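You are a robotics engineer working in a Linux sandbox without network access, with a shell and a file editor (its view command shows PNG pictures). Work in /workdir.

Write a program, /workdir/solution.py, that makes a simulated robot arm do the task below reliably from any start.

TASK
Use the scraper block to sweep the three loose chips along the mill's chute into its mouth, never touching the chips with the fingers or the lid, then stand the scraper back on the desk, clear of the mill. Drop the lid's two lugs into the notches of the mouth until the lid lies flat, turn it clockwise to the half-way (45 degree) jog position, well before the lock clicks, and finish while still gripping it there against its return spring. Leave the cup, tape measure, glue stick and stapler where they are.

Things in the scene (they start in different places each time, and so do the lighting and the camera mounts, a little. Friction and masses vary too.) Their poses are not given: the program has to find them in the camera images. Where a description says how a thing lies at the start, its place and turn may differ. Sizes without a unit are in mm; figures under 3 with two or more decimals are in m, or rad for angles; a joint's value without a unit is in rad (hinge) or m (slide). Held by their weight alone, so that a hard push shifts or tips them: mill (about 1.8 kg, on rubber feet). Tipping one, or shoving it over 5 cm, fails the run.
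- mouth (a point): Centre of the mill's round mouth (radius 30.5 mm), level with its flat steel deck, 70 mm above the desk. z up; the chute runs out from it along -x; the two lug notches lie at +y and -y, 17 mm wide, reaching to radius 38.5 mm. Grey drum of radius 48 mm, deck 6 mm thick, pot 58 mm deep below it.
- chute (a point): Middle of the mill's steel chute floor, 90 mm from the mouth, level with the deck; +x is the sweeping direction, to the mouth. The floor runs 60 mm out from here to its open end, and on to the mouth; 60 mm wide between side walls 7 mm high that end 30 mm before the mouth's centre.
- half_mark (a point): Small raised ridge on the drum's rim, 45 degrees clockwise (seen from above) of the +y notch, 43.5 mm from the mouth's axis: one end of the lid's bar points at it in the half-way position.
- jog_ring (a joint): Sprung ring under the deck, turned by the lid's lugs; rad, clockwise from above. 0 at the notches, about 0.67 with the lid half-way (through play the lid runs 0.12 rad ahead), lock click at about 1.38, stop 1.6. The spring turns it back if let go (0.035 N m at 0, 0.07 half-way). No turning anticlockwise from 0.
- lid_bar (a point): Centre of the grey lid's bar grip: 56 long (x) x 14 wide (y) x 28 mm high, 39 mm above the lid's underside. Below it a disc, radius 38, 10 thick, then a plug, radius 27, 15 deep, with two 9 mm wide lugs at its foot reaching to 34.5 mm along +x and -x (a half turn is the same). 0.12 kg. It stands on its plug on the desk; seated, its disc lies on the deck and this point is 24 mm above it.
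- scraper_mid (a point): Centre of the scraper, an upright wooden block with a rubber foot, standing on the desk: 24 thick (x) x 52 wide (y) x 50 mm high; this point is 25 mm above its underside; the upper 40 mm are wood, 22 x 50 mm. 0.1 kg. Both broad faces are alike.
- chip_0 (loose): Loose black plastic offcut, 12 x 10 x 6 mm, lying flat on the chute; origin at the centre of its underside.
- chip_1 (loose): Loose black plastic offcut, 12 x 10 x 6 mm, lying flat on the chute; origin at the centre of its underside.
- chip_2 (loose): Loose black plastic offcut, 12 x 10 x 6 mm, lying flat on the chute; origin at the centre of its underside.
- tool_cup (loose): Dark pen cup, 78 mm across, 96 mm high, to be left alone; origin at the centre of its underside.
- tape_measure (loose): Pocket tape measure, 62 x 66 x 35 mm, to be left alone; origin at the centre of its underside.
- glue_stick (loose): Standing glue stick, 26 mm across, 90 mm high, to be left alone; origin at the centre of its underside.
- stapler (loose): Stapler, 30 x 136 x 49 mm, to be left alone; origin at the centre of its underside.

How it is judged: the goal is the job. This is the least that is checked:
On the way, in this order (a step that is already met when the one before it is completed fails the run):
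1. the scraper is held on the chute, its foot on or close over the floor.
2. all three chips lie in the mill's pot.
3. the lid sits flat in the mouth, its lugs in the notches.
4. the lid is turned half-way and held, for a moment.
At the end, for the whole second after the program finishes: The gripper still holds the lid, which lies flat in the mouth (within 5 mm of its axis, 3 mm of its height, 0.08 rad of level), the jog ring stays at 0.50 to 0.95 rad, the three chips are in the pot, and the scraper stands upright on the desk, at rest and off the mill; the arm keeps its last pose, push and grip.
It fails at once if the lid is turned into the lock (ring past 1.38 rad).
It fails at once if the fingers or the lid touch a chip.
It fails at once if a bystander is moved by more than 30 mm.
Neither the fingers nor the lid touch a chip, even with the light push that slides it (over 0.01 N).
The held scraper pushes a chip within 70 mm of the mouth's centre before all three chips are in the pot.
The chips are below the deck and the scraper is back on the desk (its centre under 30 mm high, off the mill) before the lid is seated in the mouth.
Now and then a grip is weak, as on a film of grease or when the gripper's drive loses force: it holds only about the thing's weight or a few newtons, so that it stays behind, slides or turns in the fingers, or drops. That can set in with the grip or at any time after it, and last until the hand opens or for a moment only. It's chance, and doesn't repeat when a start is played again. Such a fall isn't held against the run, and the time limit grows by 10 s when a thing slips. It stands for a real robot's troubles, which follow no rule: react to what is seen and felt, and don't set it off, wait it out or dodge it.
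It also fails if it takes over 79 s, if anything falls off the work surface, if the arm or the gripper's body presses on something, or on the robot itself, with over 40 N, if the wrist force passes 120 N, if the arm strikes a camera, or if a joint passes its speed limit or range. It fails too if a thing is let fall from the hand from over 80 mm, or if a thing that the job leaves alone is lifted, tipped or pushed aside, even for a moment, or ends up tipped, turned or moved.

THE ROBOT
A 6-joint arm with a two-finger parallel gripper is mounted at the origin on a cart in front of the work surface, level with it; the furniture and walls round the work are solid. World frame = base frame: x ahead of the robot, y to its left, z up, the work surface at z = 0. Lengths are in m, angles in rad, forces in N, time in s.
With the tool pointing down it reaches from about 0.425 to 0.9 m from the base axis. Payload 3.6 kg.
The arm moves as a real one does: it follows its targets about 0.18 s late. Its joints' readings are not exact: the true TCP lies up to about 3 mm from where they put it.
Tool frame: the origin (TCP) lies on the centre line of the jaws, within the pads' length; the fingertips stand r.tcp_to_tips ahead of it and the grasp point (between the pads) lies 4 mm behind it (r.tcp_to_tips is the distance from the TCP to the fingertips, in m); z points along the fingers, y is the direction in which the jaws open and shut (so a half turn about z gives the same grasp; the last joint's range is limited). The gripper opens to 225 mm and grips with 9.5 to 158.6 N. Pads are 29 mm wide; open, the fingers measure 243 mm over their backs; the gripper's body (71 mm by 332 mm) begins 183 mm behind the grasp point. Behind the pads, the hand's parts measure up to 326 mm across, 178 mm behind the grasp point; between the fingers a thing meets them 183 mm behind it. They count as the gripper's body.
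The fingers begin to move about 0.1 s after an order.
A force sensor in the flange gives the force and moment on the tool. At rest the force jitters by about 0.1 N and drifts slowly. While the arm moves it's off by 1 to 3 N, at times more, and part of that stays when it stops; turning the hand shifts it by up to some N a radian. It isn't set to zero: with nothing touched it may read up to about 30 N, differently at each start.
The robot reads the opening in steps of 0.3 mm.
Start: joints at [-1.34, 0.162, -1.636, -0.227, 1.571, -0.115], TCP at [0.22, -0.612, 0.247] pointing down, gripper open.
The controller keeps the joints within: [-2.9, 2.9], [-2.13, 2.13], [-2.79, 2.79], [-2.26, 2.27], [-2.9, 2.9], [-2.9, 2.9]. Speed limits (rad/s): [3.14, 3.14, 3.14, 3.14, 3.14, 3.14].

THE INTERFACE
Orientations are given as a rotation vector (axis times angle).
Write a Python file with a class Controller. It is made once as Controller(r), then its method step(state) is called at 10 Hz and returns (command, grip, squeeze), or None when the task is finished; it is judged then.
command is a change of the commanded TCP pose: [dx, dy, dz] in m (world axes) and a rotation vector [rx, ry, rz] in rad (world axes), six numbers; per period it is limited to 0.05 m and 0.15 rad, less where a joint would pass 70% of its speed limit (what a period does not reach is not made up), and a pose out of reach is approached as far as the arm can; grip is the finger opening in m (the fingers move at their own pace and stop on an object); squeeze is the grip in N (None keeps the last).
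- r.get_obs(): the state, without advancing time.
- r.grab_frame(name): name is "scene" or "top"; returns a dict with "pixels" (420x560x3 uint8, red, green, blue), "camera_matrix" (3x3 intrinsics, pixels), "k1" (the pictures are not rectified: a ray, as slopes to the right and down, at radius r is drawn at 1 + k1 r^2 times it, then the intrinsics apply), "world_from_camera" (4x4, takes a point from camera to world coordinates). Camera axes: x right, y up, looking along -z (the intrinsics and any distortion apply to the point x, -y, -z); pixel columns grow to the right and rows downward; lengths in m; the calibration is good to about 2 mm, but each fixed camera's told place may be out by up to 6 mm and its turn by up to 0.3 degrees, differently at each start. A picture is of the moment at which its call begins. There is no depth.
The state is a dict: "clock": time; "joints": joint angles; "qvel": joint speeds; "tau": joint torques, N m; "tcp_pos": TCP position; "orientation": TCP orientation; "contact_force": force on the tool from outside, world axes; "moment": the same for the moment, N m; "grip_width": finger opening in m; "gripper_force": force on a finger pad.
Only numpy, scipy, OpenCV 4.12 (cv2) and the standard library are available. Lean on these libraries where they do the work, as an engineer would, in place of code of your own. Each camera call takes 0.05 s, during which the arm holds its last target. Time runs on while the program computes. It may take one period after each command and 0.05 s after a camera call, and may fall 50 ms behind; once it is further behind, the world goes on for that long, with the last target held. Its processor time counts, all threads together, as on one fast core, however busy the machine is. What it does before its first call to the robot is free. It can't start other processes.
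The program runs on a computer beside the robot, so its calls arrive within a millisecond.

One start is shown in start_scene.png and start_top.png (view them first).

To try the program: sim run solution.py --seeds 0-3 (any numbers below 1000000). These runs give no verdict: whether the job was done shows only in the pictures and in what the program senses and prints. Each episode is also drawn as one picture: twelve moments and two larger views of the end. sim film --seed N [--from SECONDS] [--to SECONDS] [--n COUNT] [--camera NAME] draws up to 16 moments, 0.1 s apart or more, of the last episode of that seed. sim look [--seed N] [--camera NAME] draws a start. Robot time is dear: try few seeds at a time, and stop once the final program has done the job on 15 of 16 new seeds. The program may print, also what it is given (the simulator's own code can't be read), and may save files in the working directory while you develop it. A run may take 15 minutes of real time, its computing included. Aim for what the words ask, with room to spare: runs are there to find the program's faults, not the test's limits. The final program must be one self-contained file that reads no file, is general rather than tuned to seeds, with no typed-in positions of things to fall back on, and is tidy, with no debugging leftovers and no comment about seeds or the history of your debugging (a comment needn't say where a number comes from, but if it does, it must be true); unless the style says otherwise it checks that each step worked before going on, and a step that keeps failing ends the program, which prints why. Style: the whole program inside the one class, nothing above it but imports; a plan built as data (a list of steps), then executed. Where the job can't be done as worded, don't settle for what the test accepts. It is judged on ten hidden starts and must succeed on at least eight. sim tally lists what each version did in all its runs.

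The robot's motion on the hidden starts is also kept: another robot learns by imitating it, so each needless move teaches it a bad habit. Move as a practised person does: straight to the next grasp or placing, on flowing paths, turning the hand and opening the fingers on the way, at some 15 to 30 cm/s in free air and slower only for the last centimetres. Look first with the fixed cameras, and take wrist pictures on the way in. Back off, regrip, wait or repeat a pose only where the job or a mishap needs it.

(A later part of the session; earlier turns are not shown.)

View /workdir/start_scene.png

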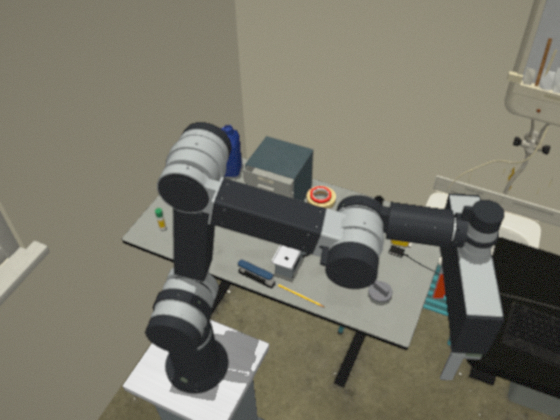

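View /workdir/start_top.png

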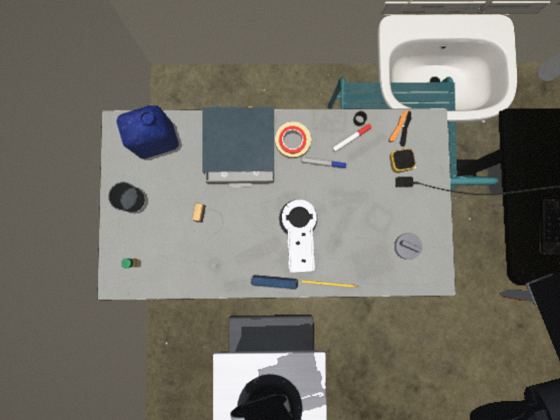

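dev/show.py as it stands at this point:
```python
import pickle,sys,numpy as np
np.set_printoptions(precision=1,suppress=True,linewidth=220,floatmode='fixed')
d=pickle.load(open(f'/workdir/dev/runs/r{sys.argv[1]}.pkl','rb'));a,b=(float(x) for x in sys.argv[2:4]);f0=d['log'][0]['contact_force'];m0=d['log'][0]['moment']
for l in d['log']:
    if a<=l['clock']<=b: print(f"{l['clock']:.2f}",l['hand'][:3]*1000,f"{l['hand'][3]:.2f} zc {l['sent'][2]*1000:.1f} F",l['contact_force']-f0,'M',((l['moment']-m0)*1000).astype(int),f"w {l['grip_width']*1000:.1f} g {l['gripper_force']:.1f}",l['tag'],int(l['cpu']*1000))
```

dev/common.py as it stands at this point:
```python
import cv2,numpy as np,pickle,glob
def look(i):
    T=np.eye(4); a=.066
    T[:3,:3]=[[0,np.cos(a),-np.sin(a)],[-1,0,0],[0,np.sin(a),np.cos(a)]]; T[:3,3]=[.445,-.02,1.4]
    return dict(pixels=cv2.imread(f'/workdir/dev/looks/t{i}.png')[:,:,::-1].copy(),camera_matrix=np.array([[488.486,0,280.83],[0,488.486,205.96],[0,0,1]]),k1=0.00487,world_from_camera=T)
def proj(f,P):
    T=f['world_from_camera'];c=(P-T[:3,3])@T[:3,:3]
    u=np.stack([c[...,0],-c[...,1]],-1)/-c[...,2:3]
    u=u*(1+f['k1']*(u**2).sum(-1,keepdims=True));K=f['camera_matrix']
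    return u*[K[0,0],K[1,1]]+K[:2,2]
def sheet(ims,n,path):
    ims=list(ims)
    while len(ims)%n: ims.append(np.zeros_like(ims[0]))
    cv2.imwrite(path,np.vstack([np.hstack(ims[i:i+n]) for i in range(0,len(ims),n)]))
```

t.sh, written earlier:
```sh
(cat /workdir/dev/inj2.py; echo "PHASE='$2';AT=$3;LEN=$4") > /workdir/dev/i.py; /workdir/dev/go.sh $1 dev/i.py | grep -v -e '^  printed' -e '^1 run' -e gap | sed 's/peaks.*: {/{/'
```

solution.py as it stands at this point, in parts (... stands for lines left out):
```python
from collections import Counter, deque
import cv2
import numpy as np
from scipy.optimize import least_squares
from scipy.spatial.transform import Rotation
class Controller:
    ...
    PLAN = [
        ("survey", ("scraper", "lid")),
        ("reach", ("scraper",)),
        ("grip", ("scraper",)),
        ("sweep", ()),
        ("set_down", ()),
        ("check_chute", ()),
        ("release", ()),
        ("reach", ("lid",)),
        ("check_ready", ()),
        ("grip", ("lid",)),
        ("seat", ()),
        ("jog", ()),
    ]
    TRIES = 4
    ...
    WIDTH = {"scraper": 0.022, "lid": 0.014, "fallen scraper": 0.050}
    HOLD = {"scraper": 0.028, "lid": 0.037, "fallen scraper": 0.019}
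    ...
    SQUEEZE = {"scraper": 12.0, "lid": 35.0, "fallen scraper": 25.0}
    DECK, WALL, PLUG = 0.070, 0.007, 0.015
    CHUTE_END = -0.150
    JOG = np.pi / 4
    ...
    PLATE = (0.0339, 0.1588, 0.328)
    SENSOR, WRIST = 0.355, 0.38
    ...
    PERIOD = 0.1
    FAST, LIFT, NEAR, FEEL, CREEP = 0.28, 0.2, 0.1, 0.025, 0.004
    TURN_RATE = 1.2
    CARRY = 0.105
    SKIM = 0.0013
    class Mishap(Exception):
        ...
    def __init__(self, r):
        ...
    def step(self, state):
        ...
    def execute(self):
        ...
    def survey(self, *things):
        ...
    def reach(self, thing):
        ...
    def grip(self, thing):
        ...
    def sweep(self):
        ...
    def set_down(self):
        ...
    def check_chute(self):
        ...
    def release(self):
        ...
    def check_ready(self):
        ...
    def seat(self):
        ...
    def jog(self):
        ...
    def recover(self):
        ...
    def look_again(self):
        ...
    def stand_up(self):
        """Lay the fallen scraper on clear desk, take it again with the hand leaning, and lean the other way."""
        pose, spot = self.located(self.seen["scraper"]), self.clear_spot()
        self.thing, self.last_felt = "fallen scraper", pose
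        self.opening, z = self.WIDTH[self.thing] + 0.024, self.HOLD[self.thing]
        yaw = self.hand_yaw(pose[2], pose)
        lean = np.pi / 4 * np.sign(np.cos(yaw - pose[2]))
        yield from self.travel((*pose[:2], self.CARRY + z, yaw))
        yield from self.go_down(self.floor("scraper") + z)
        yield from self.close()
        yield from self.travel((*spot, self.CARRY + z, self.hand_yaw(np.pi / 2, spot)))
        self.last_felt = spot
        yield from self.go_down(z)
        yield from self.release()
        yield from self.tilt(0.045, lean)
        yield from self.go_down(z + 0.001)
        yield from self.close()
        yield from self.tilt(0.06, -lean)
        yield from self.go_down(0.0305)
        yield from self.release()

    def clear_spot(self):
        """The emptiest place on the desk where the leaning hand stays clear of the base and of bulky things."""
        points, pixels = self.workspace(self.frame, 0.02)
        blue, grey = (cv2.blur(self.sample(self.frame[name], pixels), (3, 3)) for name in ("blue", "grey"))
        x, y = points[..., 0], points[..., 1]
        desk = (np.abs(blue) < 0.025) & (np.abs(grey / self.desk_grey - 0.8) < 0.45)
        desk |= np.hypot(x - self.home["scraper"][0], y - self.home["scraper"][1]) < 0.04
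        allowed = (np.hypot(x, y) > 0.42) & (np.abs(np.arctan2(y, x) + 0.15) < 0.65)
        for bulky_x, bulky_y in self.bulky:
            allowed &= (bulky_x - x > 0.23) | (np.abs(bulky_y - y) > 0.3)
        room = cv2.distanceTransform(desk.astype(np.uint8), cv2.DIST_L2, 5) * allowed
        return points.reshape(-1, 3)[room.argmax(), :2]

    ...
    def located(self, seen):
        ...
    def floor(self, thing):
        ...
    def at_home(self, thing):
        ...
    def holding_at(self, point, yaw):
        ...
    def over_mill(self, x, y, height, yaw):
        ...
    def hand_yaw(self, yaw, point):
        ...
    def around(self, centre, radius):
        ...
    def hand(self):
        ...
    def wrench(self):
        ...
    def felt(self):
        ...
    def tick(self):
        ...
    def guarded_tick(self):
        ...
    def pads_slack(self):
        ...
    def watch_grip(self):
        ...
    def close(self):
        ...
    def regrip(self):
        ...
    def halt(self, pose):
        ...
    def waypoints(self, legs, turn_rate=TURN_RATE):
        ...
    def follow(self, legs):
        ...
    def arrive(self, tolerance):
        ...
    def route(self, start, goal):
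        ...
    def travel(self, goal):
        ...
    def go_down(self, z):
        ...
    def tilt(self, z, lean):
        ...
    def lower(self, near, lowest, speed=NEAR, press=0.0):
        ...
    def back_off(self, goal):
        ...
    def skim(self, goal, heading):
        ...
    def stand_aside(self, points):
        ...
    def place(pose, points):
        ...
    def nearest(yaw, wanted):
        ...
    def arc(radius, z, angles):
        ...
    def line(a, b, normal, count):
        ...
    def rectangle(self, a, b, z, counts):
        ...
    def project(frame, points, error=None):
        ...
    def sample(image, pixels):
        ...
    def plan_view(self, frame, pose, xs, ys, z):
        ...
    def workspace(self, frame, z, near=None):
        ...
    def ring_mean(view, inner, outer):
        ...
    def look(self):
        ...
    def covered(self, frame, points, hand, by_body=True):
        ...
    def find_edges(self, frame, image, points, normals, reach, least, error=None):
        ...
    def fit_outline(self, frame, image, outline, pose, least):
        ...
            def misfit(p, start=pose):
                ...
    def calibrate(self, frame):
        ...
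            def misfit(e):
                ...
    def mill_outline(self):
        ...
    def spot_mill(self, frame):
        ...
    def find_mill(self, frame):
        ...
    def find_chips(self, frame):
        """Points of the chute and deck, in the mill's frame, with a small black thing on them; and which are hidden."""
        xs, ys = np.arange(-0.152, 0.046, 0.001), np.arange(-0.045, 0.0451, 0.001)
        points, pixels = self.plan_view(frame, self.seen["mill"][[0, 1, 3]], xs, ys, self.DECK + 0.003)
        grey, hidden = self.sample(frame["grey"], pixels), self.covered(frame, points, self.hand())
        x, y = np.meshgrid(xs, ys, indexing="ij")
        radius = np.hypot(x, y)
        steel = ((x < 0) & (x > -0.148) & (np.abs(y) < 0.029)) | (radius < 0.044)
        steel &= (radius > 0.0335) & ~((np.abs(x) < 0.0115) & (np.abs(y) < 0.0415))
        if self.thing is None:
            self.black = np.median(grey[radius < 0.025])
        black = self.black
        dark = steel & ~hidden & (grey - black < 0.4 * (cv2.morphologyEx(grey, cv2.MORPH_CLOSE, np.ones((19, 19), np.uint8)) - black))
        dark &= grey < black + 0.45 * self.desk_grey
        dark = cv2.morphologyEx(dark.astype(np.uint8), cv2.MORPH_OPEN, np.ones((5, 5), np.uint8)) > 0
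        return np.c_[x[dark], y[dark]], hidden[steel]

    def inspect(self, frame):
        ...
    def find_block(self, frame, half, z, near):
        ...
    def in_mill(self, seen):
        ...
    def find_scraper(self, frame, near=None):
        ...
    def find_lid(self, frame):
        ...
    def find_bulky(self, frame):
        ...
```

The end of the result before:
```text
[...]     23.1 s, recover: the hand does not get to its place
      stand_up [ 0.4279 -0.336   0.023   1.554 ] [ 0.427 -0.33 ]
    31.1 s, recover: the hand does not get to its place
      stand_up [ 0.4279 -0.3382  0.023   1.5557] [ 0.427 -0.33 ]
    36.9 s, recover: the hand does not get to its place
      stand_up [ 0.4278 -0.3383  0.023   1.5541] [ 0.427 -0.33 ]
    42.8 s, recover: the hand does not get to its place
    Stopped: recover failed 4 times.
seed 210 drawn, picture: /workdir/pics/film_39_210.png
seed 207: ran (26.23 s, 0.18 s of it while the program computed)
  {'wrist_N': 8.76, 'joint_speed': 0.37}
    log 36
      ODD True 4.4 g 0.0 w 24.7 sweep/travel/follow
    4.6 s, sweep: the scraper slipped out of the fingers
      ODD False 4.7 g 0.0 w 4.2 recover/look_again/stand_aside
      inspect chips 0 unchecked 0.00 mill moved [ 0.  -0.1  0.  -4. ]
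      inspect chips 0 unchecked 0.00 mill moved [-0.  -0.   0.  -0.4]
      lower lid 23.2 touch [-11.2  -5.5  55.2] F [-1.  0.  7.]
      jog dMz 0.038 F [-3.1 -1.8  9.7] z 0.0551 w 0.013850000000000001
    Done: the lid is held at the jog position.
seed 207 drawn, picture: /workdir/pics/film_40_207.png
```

```bash
cd /workdir; python3 dev/show.py 35 17.5 23.2 | cut -c1-140; python3 - <<'E'
import pickle,numpy as np
np.set_printoptions(precision=2,suppress=True)
for l in pickle.load(open('/workdir/dev/runs/r35.pkl','rb'))['log']:
    if 18<l['clock']<22 : print(round(l['clock'],1),l['joints'],l['sent'])
E
```

View /workdir/pics/film_38_202.png

```text
17.52 [ 429.9 -332.2   99.3] -1.56 zc 69.0 F [ 0.6 -1.5  1.0] M [-42 -44 -51] w 49.9 g 25.0 recover/stand_up/stand_up 0
17.62 [ 429.9 -332.8   89.4] -1.57 zc 59.0 F [ 0.4 -0.6 -0.4] M [ 48  25 -50] w 49.9 g 25.0 recover/stand_up/stand_up 0
17.72 [ 430.0 -333.0   79.4] -1.57 zc 49.0 F [-0.1 -1.6  0.4] M [ 45  19 -63] w 49.9 g 25.0 recover/stand_up/stand_up 0
17.82 [ 430.0 -333.1   69.4] -1.57 zc 40.2 F [ 0.2 -0.2  0.1] M [ 52  16 -59] w 49.9 g 25.0 recover/stand_up/stand_up 0
17.92 [ 430.0 -333.1   59.3] -1.57 zc 32.7 F [-0.7 -0.4 -1.0] M [ 39  13 -68] w 49.9 g 25.0 recover/stand_up/stand_up 0
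18.02 [ 430.0 -333.2   50.0] -1.57 zc 26.5 F [-0.0 -1.3 -0.2] M [ 28  17 -53] w 49.9 g 25.0 recover/stand_up/stand_up 0
18.12 [ 430.0 -333.1   41.6] -1.57 zc 22.7 F [ 0.2 -1.5 -0.0] M [ 18 -15 -58] w 49.9 g 25.0 recover/stand_up/stand_up 0
18.22 [ 429.3 -332.4   33.9] -1.57 zc 20.2 F [-0.2 -0.8 -0.2] M [ 37   4 -76] w 49.9 g 25.0 recover/stand_up/stand_up 0
18.32 [ 428.4 -331.5   27.9] -1.57 zc 19.0 F [ 0.3 -0.9 -0.1] M [ 53  24 -78] w 49.9 g 25.0 recover/stand_up/stand_up 0
18.42 [ 427.8 -331.0   23.8] -1.57 zc 19.0 F [ 0.5 -1.1 -0.7] M [ 39  -3 -69] w 49.9 g 25.0 recover/stand_up/stand_up 0
18.52 [ 427.5 -330.7   21.3] -1.57 zc 19.0 F [ 0.7 -0.5 -0.9] M [ 59   5 -67] w 49.9 g 25.0 recover/stand_up/stand_up 0
18.62 [ 427.3 -330.5   20.3] -1.57 zc 19.0 F [ 0.7 -1.1 -0.6] M [ 27   6 -68] w 49.9 g 25.0 recover/stand_up/stand_up 0
18.72 [ 427.3 -330.5   19.9] -1.57 zc 19.0 F [ 0.7 -0.8 -0.6] M [ 46 -23 -66] w 49.9 g 25.0 recover/stand_up/stand_up 0
18.82 [ 427.3 -330.5   19.9] -1.57 zc 21.2 F [ 0.4 -1.3  0.5] M [-19 -36 -61] w 58.2 g 0.0 recover/stand_up/stand_up 0
18.92 [ 427.3 -330.5   19.8] -1.57 zc 25.5 F [ 0.3 -0.6  0.8] M [ 48  -2 -61] w 69.2 g 0.0 recover/stand_up/stand_up 0
19.02 [ 427.3 -330.4   19.8] -1.57 zc 32.0 F [ 0.9 -0.8  1.5] M [-19 -68 -63] w 71.7 g 0.0 recover/stand_up/stand_up 0
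19.12 [ 425.2 -328.3   20.1] -1.57 zc 38.5 F [ 0.4 -1.5  0.1] M [  7 -32 -73] w 72.0 g 0.0 recover/stand_up/stand_up 0
19.22 [ 423.9 -327.0   24.2] -1.57 zc 42.8 F [-0.2  0.1 -1.1] M [ 37  60 -51] w 72.0 g 0.0 recover/stand_up/stand_up 0
19.32 [ 425.2 -328.3   31.9] -1.57 zc 45.0 F [1.1 0.5 0.4] M [-33  -1 -59] w 72.0 g 0.0 recover/stand_up/stand_up 0
19.42 [ 426.2 -329.3   38.4] -1.57 zc 45.0 F [-0.0  0.7  0.6] M [-13  -2 -55] w 72.0 g 0.0 recover/stand_up/stand_up 0
19.52 [ 426.7 -329.9   42.6] -1.57 zc 45.0 F [ 1.9 -0.8  1.1] M [ 69 -83 -51] w 72.0 g 0.0 recover/stand_up/stand_up 0
19.62 [ 426.2 -332.0   44.9] -1.57 zc 45.0 F [ 1.2 -2.4 -0.7] M [-169  -12  -44] w 72.0 g 0.0 recover/stand_up/stand_up 0
19.72 [ 427.6 -334.2   47.1] -1.58 zc 45.0 F [ 0.8 -2.1  0.3] M [-62 -22 -70] w 72.0 g 0.0 recover/stand_up/stand_up 0
19.82 [ 428.5 -335.1   49.3] -1.58 zc 45.0 F [-0.7 -2.1  1.2] M [151   3 -35] w 72.0 g 0.0 recover/stand_up/stand_up 0
19.92 [ 429.5 -335.8   50.3] -1.58 zc 45.0 F [-0.4 -2.1  1.1] M [389 -21 -41] w 72.0 g 0.0 recover/stand_up/stand_up 0
20.02 [ 429.9 -335.8   49.8] -1.57 zc 45.0 F [-0.4 -1.7  0.5] M [677  -5 -52] w 72.0 g 0.0 recover/stand_up/stand_up 0
20.12 [ 430.3 -335.8   48.9] -1.58 zc 45.0 F [ 0.3 -1.5  1.0] M [975 -44 -56] w 72.0 g 0.0 recover/stand_up/stand_up 0
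20.22 [ 430.6 -335.7   48.1] -1.58 zc 45.0 F [ 0.3 -0.9  0.1] M [1304  -72  -61] w 72.0 g 0.0 recover/stand_up/stand_up 0
20.32 [ 430.8 -335.5   47.6] -1.58 zc 45.0 F [ 0.3 -1.7  1.1] M [1617  -86  -61] w 72.0 g 0.0 recover/stand_up/stand_up 0
20.42 [ 430.8 -335.1   47.4] -1.58 zc 45.0 F [-0.1 -1.5  1.6] M [1878 -102  -29] w 72.0 g 0.0 recover/stand_up/stand_up 0
20.52 [ 430.8 -334.7   47.5] -1.58 zc 45.0 F [-0.1 -0.8  1.3] M [2141 -126  -41] w 72.0 g 0.0 recover/stand_up/stand_up 0
20.62 [ 430.6 -334.3   47.8] -1.58 zc 45.0 F [ 0.7 -1.3  0.0] M [2343 -121  -53] w 72.0 g 0.0 recover/stand_up/stand_up 0
20.72 [ 430.3 -333.8   48.1] -1.58 zc 42.5 F [ 0.1 -1.1  0.2] M [2491 -155  -38] w 72.0 g 0.0 recover/stand_up/stand_up 0
20.82 [ 430.2 -333.4   48.1] -1.58 zc 38.7 F [-0.2 -1.9  0.9] M [2500 -122  -31] w 72.0 g 0.0 recover/stand_up/stand_up 0
20.92 [ 429.8 -332.9   46.9] -1.58 zc 33.7 F [-0.0 -2.5  1.5] M [2444 -135  -42] w 72.0 g 0.0 recover/stand_up/stand_up 0
21.02 [ 429.0 -331.7   43.6] -1.58 zc 27.5 F [ 1.1 -3.1  1.7] M [2417 -167    0] w 72.0 g 0.0 recover/stand_up/stand_up 0
21.12 [ 427.4 -330.1   38.6] -1.57 zc 23.7 F [ 0.1 -3.1  2.2] M [2432 -190  -26] w 72.0 g 0.0 recover/stand_up/stand_up 0
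21.22 [ 427.4 -328.8   33.3] -1.57 zc 21.2 F [-0.3 -1.8  1.0] M [2502 -163  -43] w 72.0 g 0.0 recover/stand_up/stand_up 0
21.32 [ 429.0 -328.4   29.3] -1.57 zc 20.0 F [-0.5 -3.1  0.7] M [2483 -182    9] w 72.0 g 0.0 recover/stand_up/stand_up 0
21.42 [ 430.4 -328.3   26.6] -1.57 zc 20.0 F [ 0.4 -2.7  0.2] M [2500 -226  -10] w 72.0 g 0.0 recover/stand_up/stand_up 0
21.52 [ 431.3 -328.2   24.9] -1.57 zc 20.0 F [-0.5 -2.0  0.9] M [2477 -211    2] w 72.0 g 0.0 recover/stand_up/stand_up 0
21.62 [ 431.7 -328.2   24.2] -1.57 zc 20.0 F [-0.2 -2.3  0.8] M [2450 -202    7] w 72.0 g 0.0 recover/stand_up/stand_up 0
21.72 [ 431.9 -328.2   24.0] -1.57 zc 20.0 F [ 0.0 -2.4  1.3] M [2433 -200   -1] w 72.0 g 0.0 recover/stand_up/stand_up 0
21.82 [ 432.0 -328.2   23.9] -1.57 zc 20.0 F [-0.1 -2.3  1.3] M [2442 -188   -4] w 72.0 g 0.0 recover/stand_up/stand_up 0
21.92 [ 432.1 -328.2   24.0] -1.57 zc 20.0 F [-0.1 -2.5  1.2] M [2439 -206   -4] w 72.0 g 0.0 recover/stand_up/stand_up 0
22.02 [ 432.1 -328.2   23.9] -1.57 zc 20.0 F [-0.2 -2.4  1.3] M [2447 -205  -16] w 72.0 g 0.0 recover/stand_up/stand_up 0
22.12 [ 432.1 -328.3   24.0] -1.57 zc 20.0 F [-0.1 -2.4  1.1] M [2455 -189  -38] w 72.0 g 0.0 recover/stand_up/stand_up 0
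22.22 [ 432.1 -328.2   24.0] -1.57 zc 20.0 F [-0.2 -2.2  1.3] M [2442 -190  -16] w 72.0 g 0.0 recover/stand_up/stand_up 0
22.32 [ 432.1 -328.2   23.9] -1.57 zc 20.0 F [-0.2 -2.3  1.2] M [2444 -197  -29] w 72.0 g 0.0 recover/stand_up/stand_up 0
22.42 [ 432.1 -328.2   23.9] -1.57 zc 20.0 F [-0.1 -2.5  1.1] M [2457 -185  -15] w 72.0 g 0.0 recover/stand_up/stand_up 0
22.52 [ 432.1 -328.2   23.9] -1.57 zc 20.0 F [-0.1 -2.5  1.2] M [2460 -199  -12] w 72.0 g 0.0 recover/stand_up/stand_up 0
22.62 [ 432.1 -328.3   23.9] -1.57 zc 20.0 F [ 0.0 -2.5  1.1] M [2442 -191   -5] w 72.0 g 0.0 recover/stand_up/stand_up 0
22.72 [ 432.1 -328.2   23.9] -1.57 zc 20.0 F [-0.0 -2.4  1.2] M [2455 -203  -27] w 72.0 g 0.0 recover/stand_up/stand_up 0
22.82 [ 432.1 -328.2   23.9] -1.57 zc 20.0 F [ 0.0 -2.4  1.2] M [2454 -197  -22] w 72.0 g 0.0 recover/stand_up/stand_up 0
22.92 [ 432.1 -328.2   23.9] -1.57 zc 20.0 F [-0.1 -2.3  1.4] M [2447 -210    4] w 72.0 g 0.0 recover/stand_up/stand_up 0
23.02 [ 432.1 -328.2   23.9] -1.57 zc 20.0 F [-0.0 -2.3  1.2] M [2445 -175  -23] w 72.0 g 0.0 recover/stand_up/stand_up 0
23.12 [ 432.1 -328.3   23.9] -1.57 zc 22.4 F [-0.1 -2.3  1.2] M [2446 -191  -22] w 72.0 g 0.0 recover/look_again/tilt 0
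18.0 [-0.8   0.2  -2.28 -0.92  1.57  0.77] [ 0.43 -0.33  0.03 -1.57]
18.1 [-0.8   0.22 -2.29 -0.95  1.57  0.77] [ 0.43 -0.33  0.02 -1.57]
18.2 [-0.8   0.24 -2.31 -0.98  1.57  0.77] [ 0.43 -0.33  0.02 -1.57]
18.3 [-0.8   0.25 -2.31 -1.    1.57  0.77] [ 0.43 -0.33  0.02 -1.57]
18.4 [-0.8   0.26 -2.32 -1.01  1.57  0.77] [ 0.43 -0.33  0.02 -1.57]
18.5 [-0.8   0.27 -2.32 -1.02  1.57  0.77] [ 0.43 -0.33  0.02 -1.57]
18.6 [-0.8   0.27 -2.32 -1.02  1.57  0.77] [ 0.43 -0.33  0.02 -1.57]
18.7 [-0.8   0.27 -2.32 -1.02  1.57  0.77] [ 0.43 -0.33  0.02 -1.57]
18.8 [-0.8   0.27 -2.32 -1.02  1.57  0.77] [ 0.43 -0.33  0.02 -1.57]
18.9 [-0.8   0.27 -2.32 -1.02  1.57  0.77] [ 0.43 -0.33  0.03 -1.57]
19.0 [-0.8   0.27 -2.32 -1.02  1.57  0.77] [ 0.43 -0.33  0.03 -1.57]
19.1 [-0.8   0.26 -2.32 -1.01  1.57  0.77] [ 0.43 -0.33  0.04 -1.57]
19.2 [-0.8   0.25 -2.32 -0.99  1.57  0.77] [ 0.43 -0.33  0.04 -1.57]
19.3 [-0.8   0.23 -2.31 -0.97  1.57  0.77] [ 0.43 -0.33  0.04 -1.57]
19.4 [-0.8   0.22 -2.3  -0.95  1.57  0.77] [ 0.43 -0.33  0.04 -1.57]
19.5 [-0.8   0.21 -2.3  -0.94  1.57  0.77] [ 0.43 -0.33  0.04 -1.57]
19.6 [-0.8   0.21 -2.3  -0.94  1.56  0.78] [ 0.43 -0.33  0.04 -1.57]
19.7 [-0.78  0.2  -2.31 -0.97  1.55  0.79] [ 0.43 -0.33  0.04 -1.57]
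19.8 [-0.76  0.21 -2.35 -1.04  1.51  0.81] [ 0.43 -0.33  0.04 -1.57]
19.9 [-0.73  0.22 -2.39 -1.14  1.47  0.84] [ 0.43 -0.33  0.04 -1.57]
20.0 [-0.69  0.24 -2.44 -1.26  1.41  0.88] [ 0.43 -0.33  0.04 -1.57]
20.1 [-0.64  0.29 -2.5  -1.4   1.34  0.92] [ 0.43 -0.33  0.04 -1.57]
20.2 [-0.58  0.35 -2.55 -1.55  1.26  0.96] [ 0.43 -0.33  0.04 -1.57]
20.3 [-0.53  0.44 -2.59 -1.71  1.17  1.  ] [ 0.43 -0.33  0.04 -1.57]
20.4 [-0.47  0.53 -2.62 -1.86  1.09  1.04] [ 0.43 -0.33  0.04 -1.57]
20.5 [-0.42  0.63 -2.64 -1.99  1.01  1.07] [ 0.43 -0.33  0.04 -1.57]
20.6 [-0.38  0.71 -2.66 -2.1   0.94  1.1 ] [ 0.43 -0.33  0.04 -1.57]
20.7 [-0.35  0.78 -2.66 -2.18  0.89  1.12] [ 0.43 -0.33  0.04 -1.57]
20.8 [-0.33  0.82 -2.66 -2.22  0.86  1.13] [ 0.43 -0.33  0.04 -1.57]
20.9 [-0.33  0.84 -2.66 -2.24  0.84  1.13] [ 0.43 -0.33  0.03 -1.57]
21.0 [-0.32  0.86 -2.66 -2.26  0.84  1.14] [ 0.43 -0.33  0.03 -1.57]
21.1 [-0.32  0.87 -2.66 -2.26  0.83  1.14] [ 0.43 -0.33  0.02 -1.57]
21.2 [-0.31  0.89 -2.66 -2.26  0.83  1.15] [ 0.43 -0.33  0.02 -1.57]
21.3 [-0.31  0.9  -2.65 -2.26  0.83  1.15] [ 0.43 -0.33  0.02 -1.57]
21.4 [-0.31  0.91 -2.65 -2.26  0.83  1.15] [ 0.43 -0.33  0.02 -1.57]
21.5 [-0.31  0.91 -2.64 -2.26  0.83  1.16] [ 0.43 -0.33  0.02 -1.57]
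21.6 [-0.31  0.91 -2.64 -2.26  0.83  1.16] [ 0.43 -0.33  0.02 -1.57]
21.7 [-0.31  0.91 -2.64 -2.26  0.83  1.16] [ 0.43 -0.33  0.02 -1.57]
21.8 [-0.31  0.91 -2.64 -2.26  0.83  1.16] [ 0.43 -0.33  0.02 -1.57]
21.9 [-0.31  0.91 -2.64 -2.26  0.83  1.16] [ 0.43 -0.33  0.02 -1.57]
```

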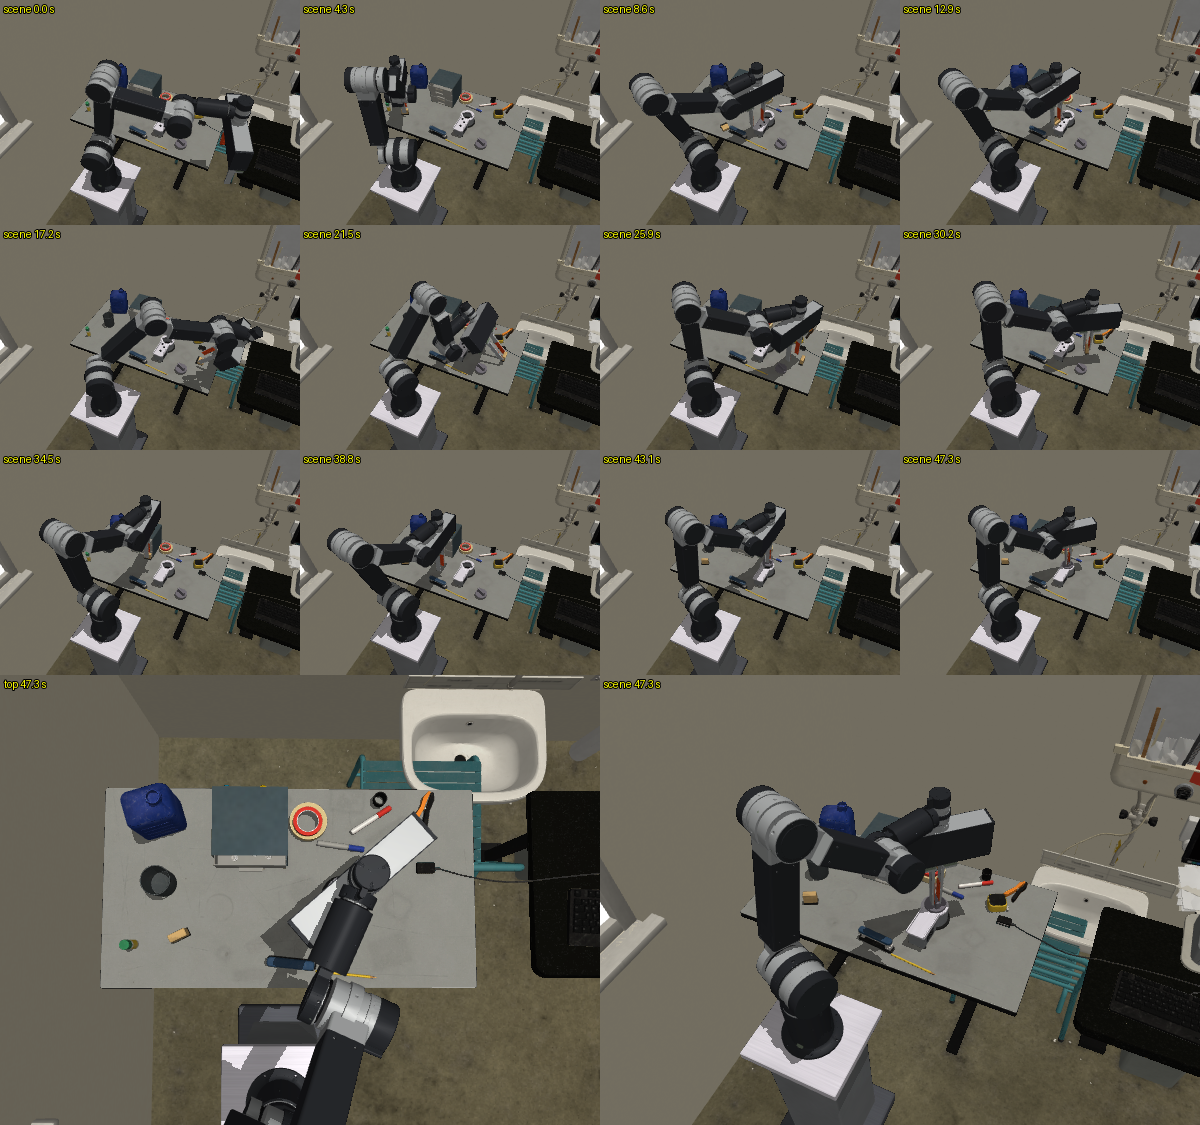

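```bash
cd /workdir; python3 - <<'E'
s=open('solution.py').read()
def rep(a,b):
    global s
    assert s.count(a)==1,a
    s=s.replace(a,b)
def between(a,b,new):
    global s
    i=s.index(a);j=s.index(b,i);s=s[:i]+new+s[j:]
rep("self.hand_yaw(np.pi / 2, spot)","self.hand_yaw(np.arctan2(spot[1], spot[0]) + np.pi / 2, spot)")
rep("where the leaning hand stays clear of the base and of bulky things.","where the hand, leaning sideways, stays clear of bulky things.")
between("        allowed = (np.hypot","        room = cv2.dist",'''        radius = np.hypot(x, y)
        allowed = (radius > 0.43) & (radius < 0.65)
        for bulky_x, bulky_y in self.bulky:
            ahead, beside = (bulky_x * x + bulky_y * y) / radius - radius, (bulky_y * x - bulky_x * y) / radius
            allowed &= (ahead > 0.23) | (np.abs(beside) > 0.3)
''')
open('solution.py','w').write(s)
E
cat > dev/t6.py <<'E'
from common import *
import sys;sys.path.insert(0,'/workdir')
from solution import Controller as C
o=pickle.load(open('f0.pkl','rb'))['obs'];V=[]
class R:
    def get_obs(s):return o
    def grab_frame(s,n):return look(i)
for i in range(100,140):
    c=C(R());list(c.survey('scraper','lid'));p=c.clear_spot();f=c.frame;im=f['pixels'][:,:,::-1].copy()
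    cv2.circle(im,tuple(c.project(f,np.r_[p,0]).astype(int).tolist()),16,(0,0,255),1)
    for q in c.project(f,np.c_[c.bulky,np.full(len(c.bulky),.2)]):cv2.circle(im,tuple(q.astype(int).tolist()),1,(0,0,255),-1)
    a=c.located(c.seen['lid'])[:2];b=c.located(c.seen['mill'])[:2]
    for a in (a,c.located(c.seen['scraper'])[:2]): cv2.polylines(im,[c.project(f,np.c_[c.route(a,b),np.full(13,.1)]).astype(np.int32)],False,(0,160,0))
    V.append(im[100:330,90:480])
sheet(V,5,'a.png')
E
(cd dev; python3 t6.py); bash dev/t.sh 210 set_down/travel 14 2
```

View /workdir/dev/a.png

```text
seed 210: ran (50.68 s, 0.18 s of it while the program computed)
  {'wrist_N': 78.3, 'joint_speed': 0.58}
    log 37
      ODD True 11.1 g 0.0 w 24.7 set_down/travel/follow
    11.3 s, set_down: the scraper slipped out of the fingers
      ODD False 11.4 g 0.0 w 4.2 recover/look_again/stand_aside
      stand_up [0.4032 0.0688 0.023  2.6119] [ 0.448 -0.312]
    13.6 s, recover: the hand met something on its way
    14.1 s, recover: the hand met something on its way
      stand_up [0.4062 0.0673 0.023  2.718 ] [ 0.448 -0.312]
      inspect chips 0 unchecked 0.00 mill moved [-0.   0.   0.   0.1]
      inspect chips 0 unchecked 0.00 mill moved [-0.  -0.   0.  -0.5]
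      lower lid 47.7 touch [-4.5 19.2 55.5] F [-1.  0.  6.]
      jog dMz 0.131 F [-1.9  2.  12.3] z 0.0554 w 0.013850000000000001
    Done: the lid is held at the jog position.
seed 210 drawn, picture: /workdir/pics/film_41_210.png
```

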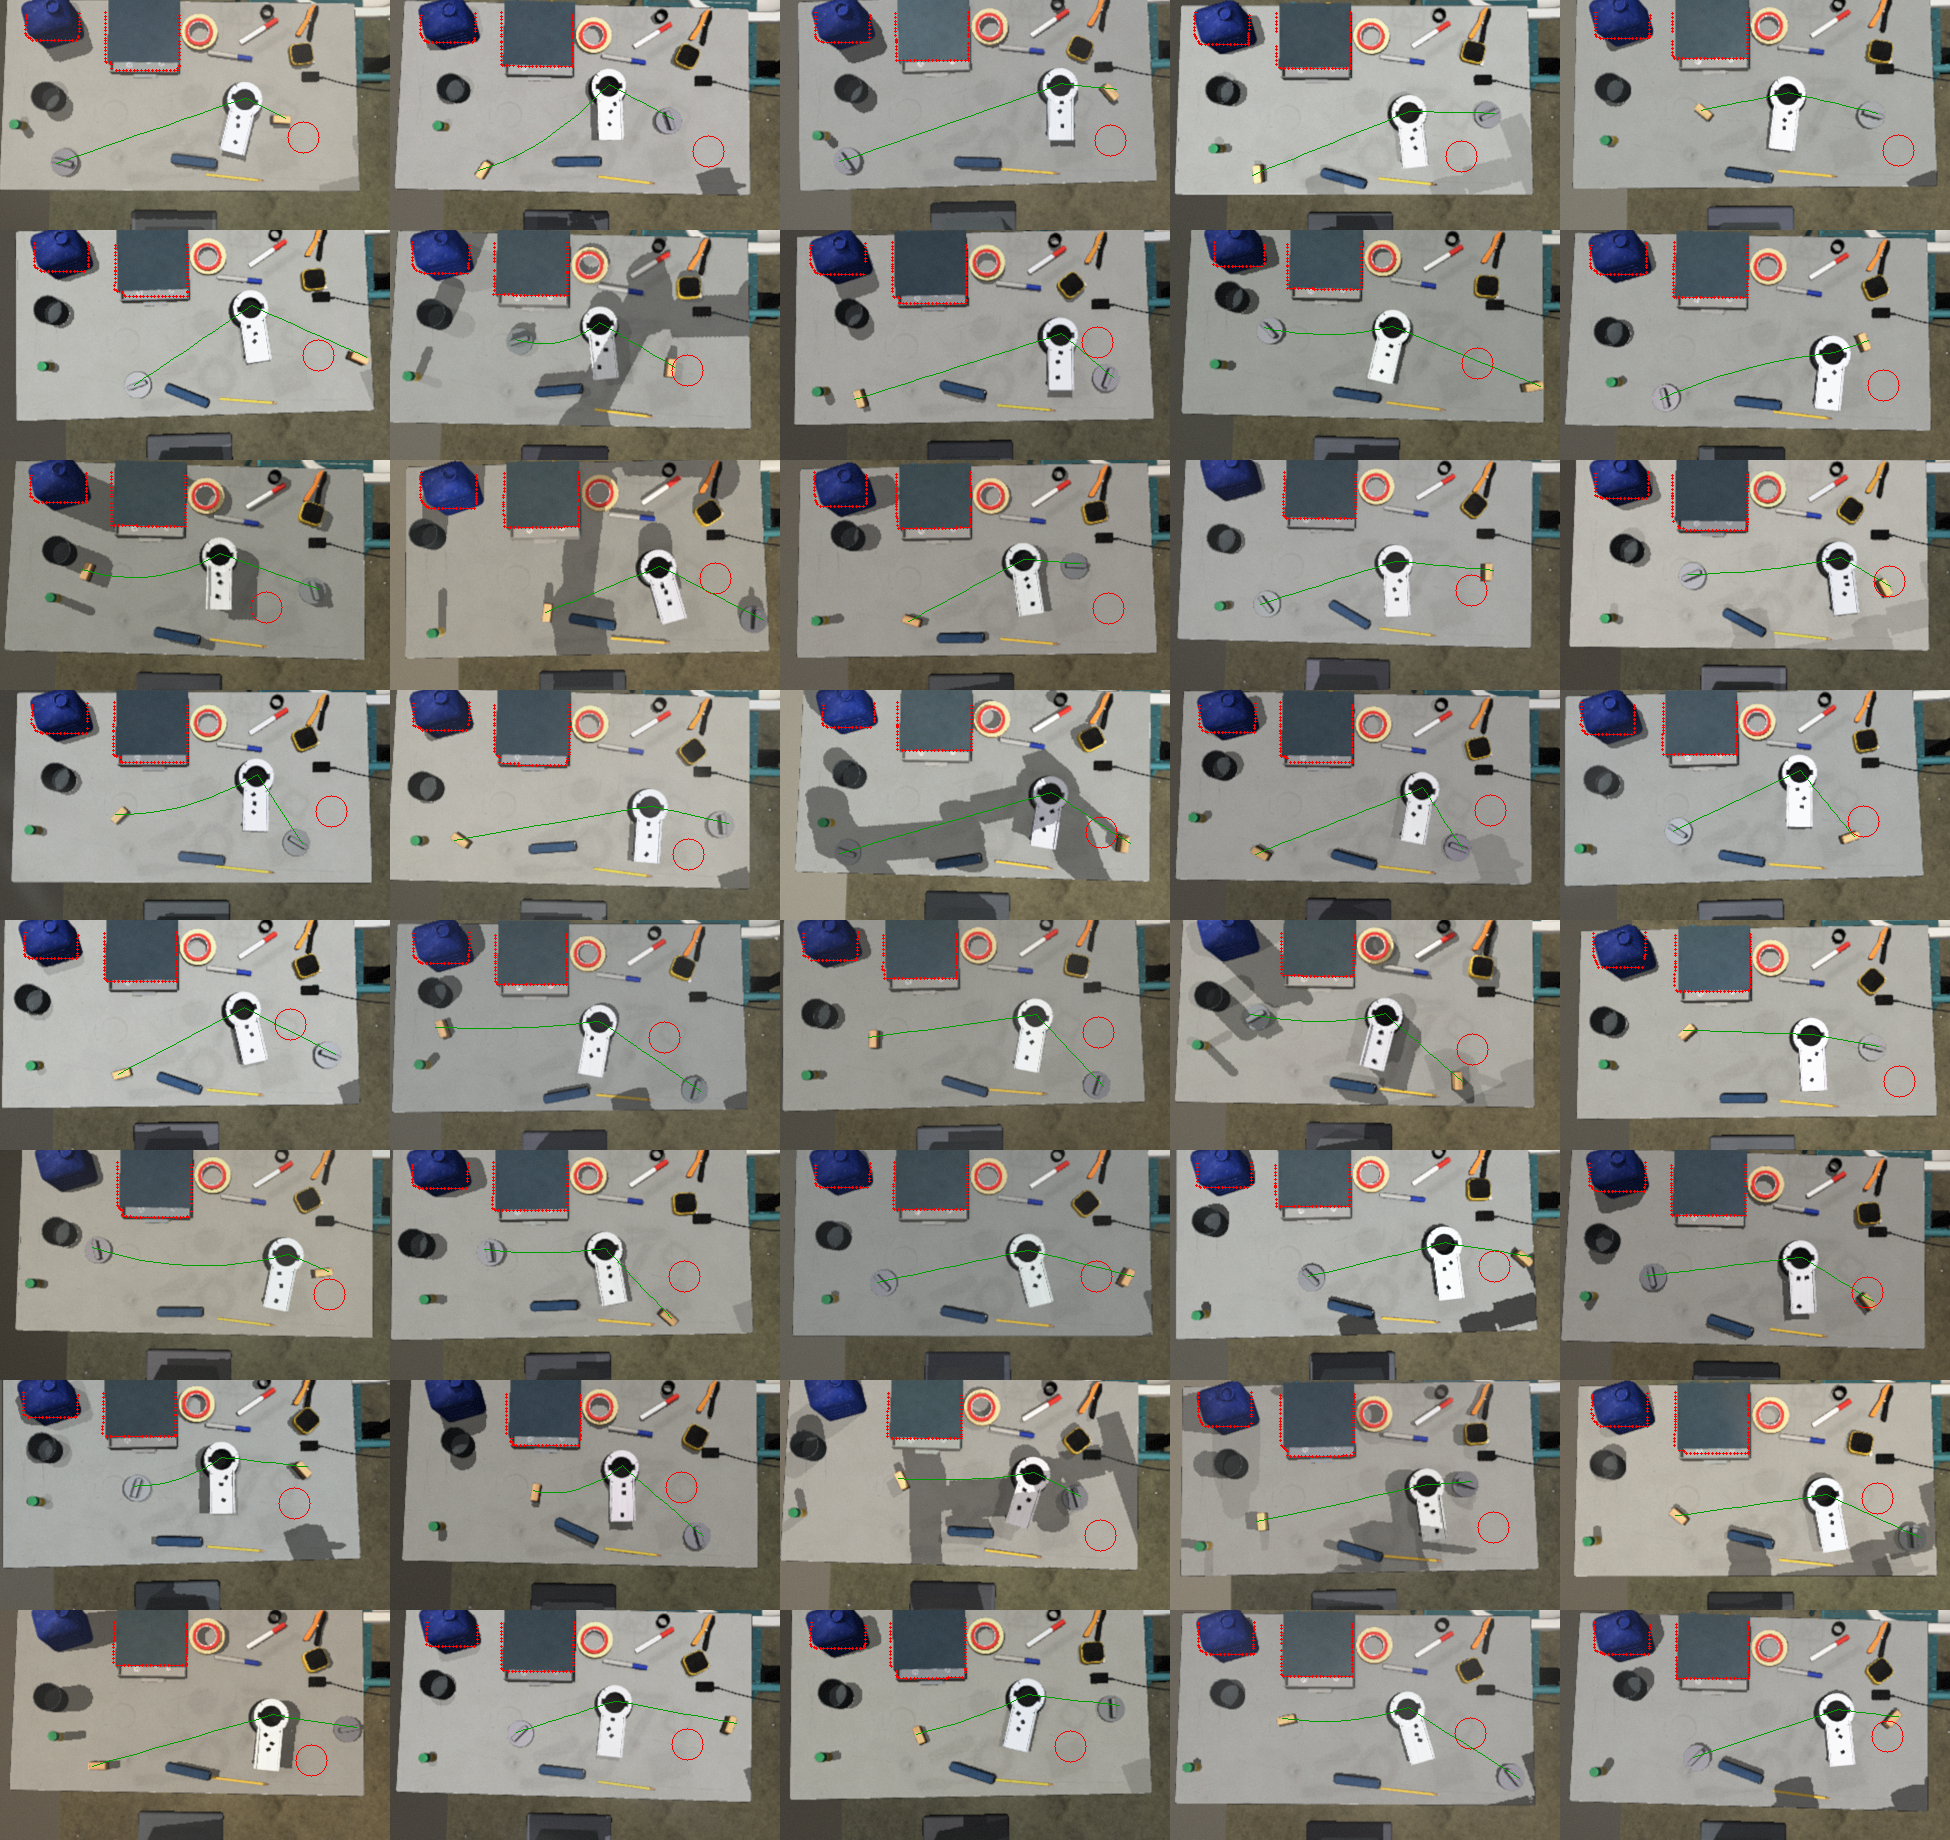

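```bash
cd /workdir; python3 dev/show.py 37 13 14.4 | cut -c1-140; cd dev; python3 - <<'E'
from common import *
d=pickle.load(open('runs/r37.pkl','rb'));F=d['frames'];o=[]
for t in(-1,11.4,14.2,44):
    x=[x for x in F if x[1]['clock']>t][0]
    im=cv2.resize(x[2]['pixels'][170:310,170:400,::-1],None,fx=4,fy=4,interpolation=2);cv2.putText(im,f"{x[1]['clock']:.1f}",(5,20),0,.7,(0,0,255),2);o.append(im)
sheet(o,2,'a.png')
E
```

View /workdir/dev/a.png

```text
13.02 [403.5  80.9 107.1] -0.55 zc 79.0 F [-1.3 -0.7  2.1] M [-76  27 262] w 74.0 g 0.0 recover/stand_up/stand_up 0
13.12 [403.2  79.5  97.6] -0.54 zc 69.0 F [-1.0  0.3  2.1] M [-14  39 255] w 74.0 g 0.0 recover/stand_up/stand_up 0
13.22 [403.2  79.0  87.8] -0.54 zc 59.0 F [-1.1  0.6  1.4] M [ 15  23 258] w 74.0 g 0.0 recover/stand_up/stand_up 0
13.32 [403.2  78.9  77.8] -0.54 zc 49.0 F [-1.4  0.8  0.5] M [ 17   2 254] w 74.0 g 0.0 recover/stand_up/stand_up 0
13.42 [403.3  78.8  67.8] -0.54 zc 40.2 F [-1.2  0.3  0.3] M [-16  20 240] w 74.0 g 0.0 recover/stand_up/stand_up 0
13.52 [403.3  78.8  57.8] -0.54 zc 32.7 F [-1.6  0.8 -0.3] M [ 14  11 240] w 74.0 g 0.0 recover/stand_up/stand_up 0
13.62 [410.6  78.2  54.0] -0.54 zc 59.0 F [ 2.2  1.4 76.2] M [-2208  1138   338] w 74.0 g 37.4 recover/look_again/stand_aside 16
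13.72 [417.6  77.5  53.0] -0.54 zc 69.0 F [19.5  1.5 78.5] M [-2242 -4466   743] w 74.0 g 40.2 recover/look_again/stand_aside 0
13.82 [412.9  77.6  54.1] -0.54 zc 84.1 F [ 4.4  6.4 27.0] M [1088 -376  205] w 74.0 g 13.3 recover/look_again/stand_aside 0
13.92 [404.8  77.3  58.1] -0.54 zc 104.2 F [-1.8  1.0 -3.2] M [ -3 243 253] w 74.0 g 0.0 recover/look_again/stand_aside 0
14.02 [404.9  77.2  70.7] -0.54 zc 123.2 F [-0.1  0.2 -0.4] M [ -3 -54 253] w 74.0 g 0.0 recover/look_again/stand_aside 0
14.12 [405.6  77.2  87.4] -0.54 zc 92.6 F [-0.9  1.2  0.7] M [  2 -28 246] w 74.0 g 0.0 recover/look_again/stand_aside 14
14.22 [406.7  77.2 102.9] -0.54 zc 103.2 F [0.2 0.7 8.1] M [  -3 -132  249] w 74.0 g 0.0 recover/look_again/stand_aside 0
14.32 [406.3  77.0 102.9] -0.54 zc 118.8 F [-1.0  0.4 -0.3] M [ 29  27 245] w 74.0 g 0.0 recover/look_again/stand_aside 0
Traceback (most recent call last):
  File "<stdin>", line 4, in <module>
IndexError: list index out of range
```

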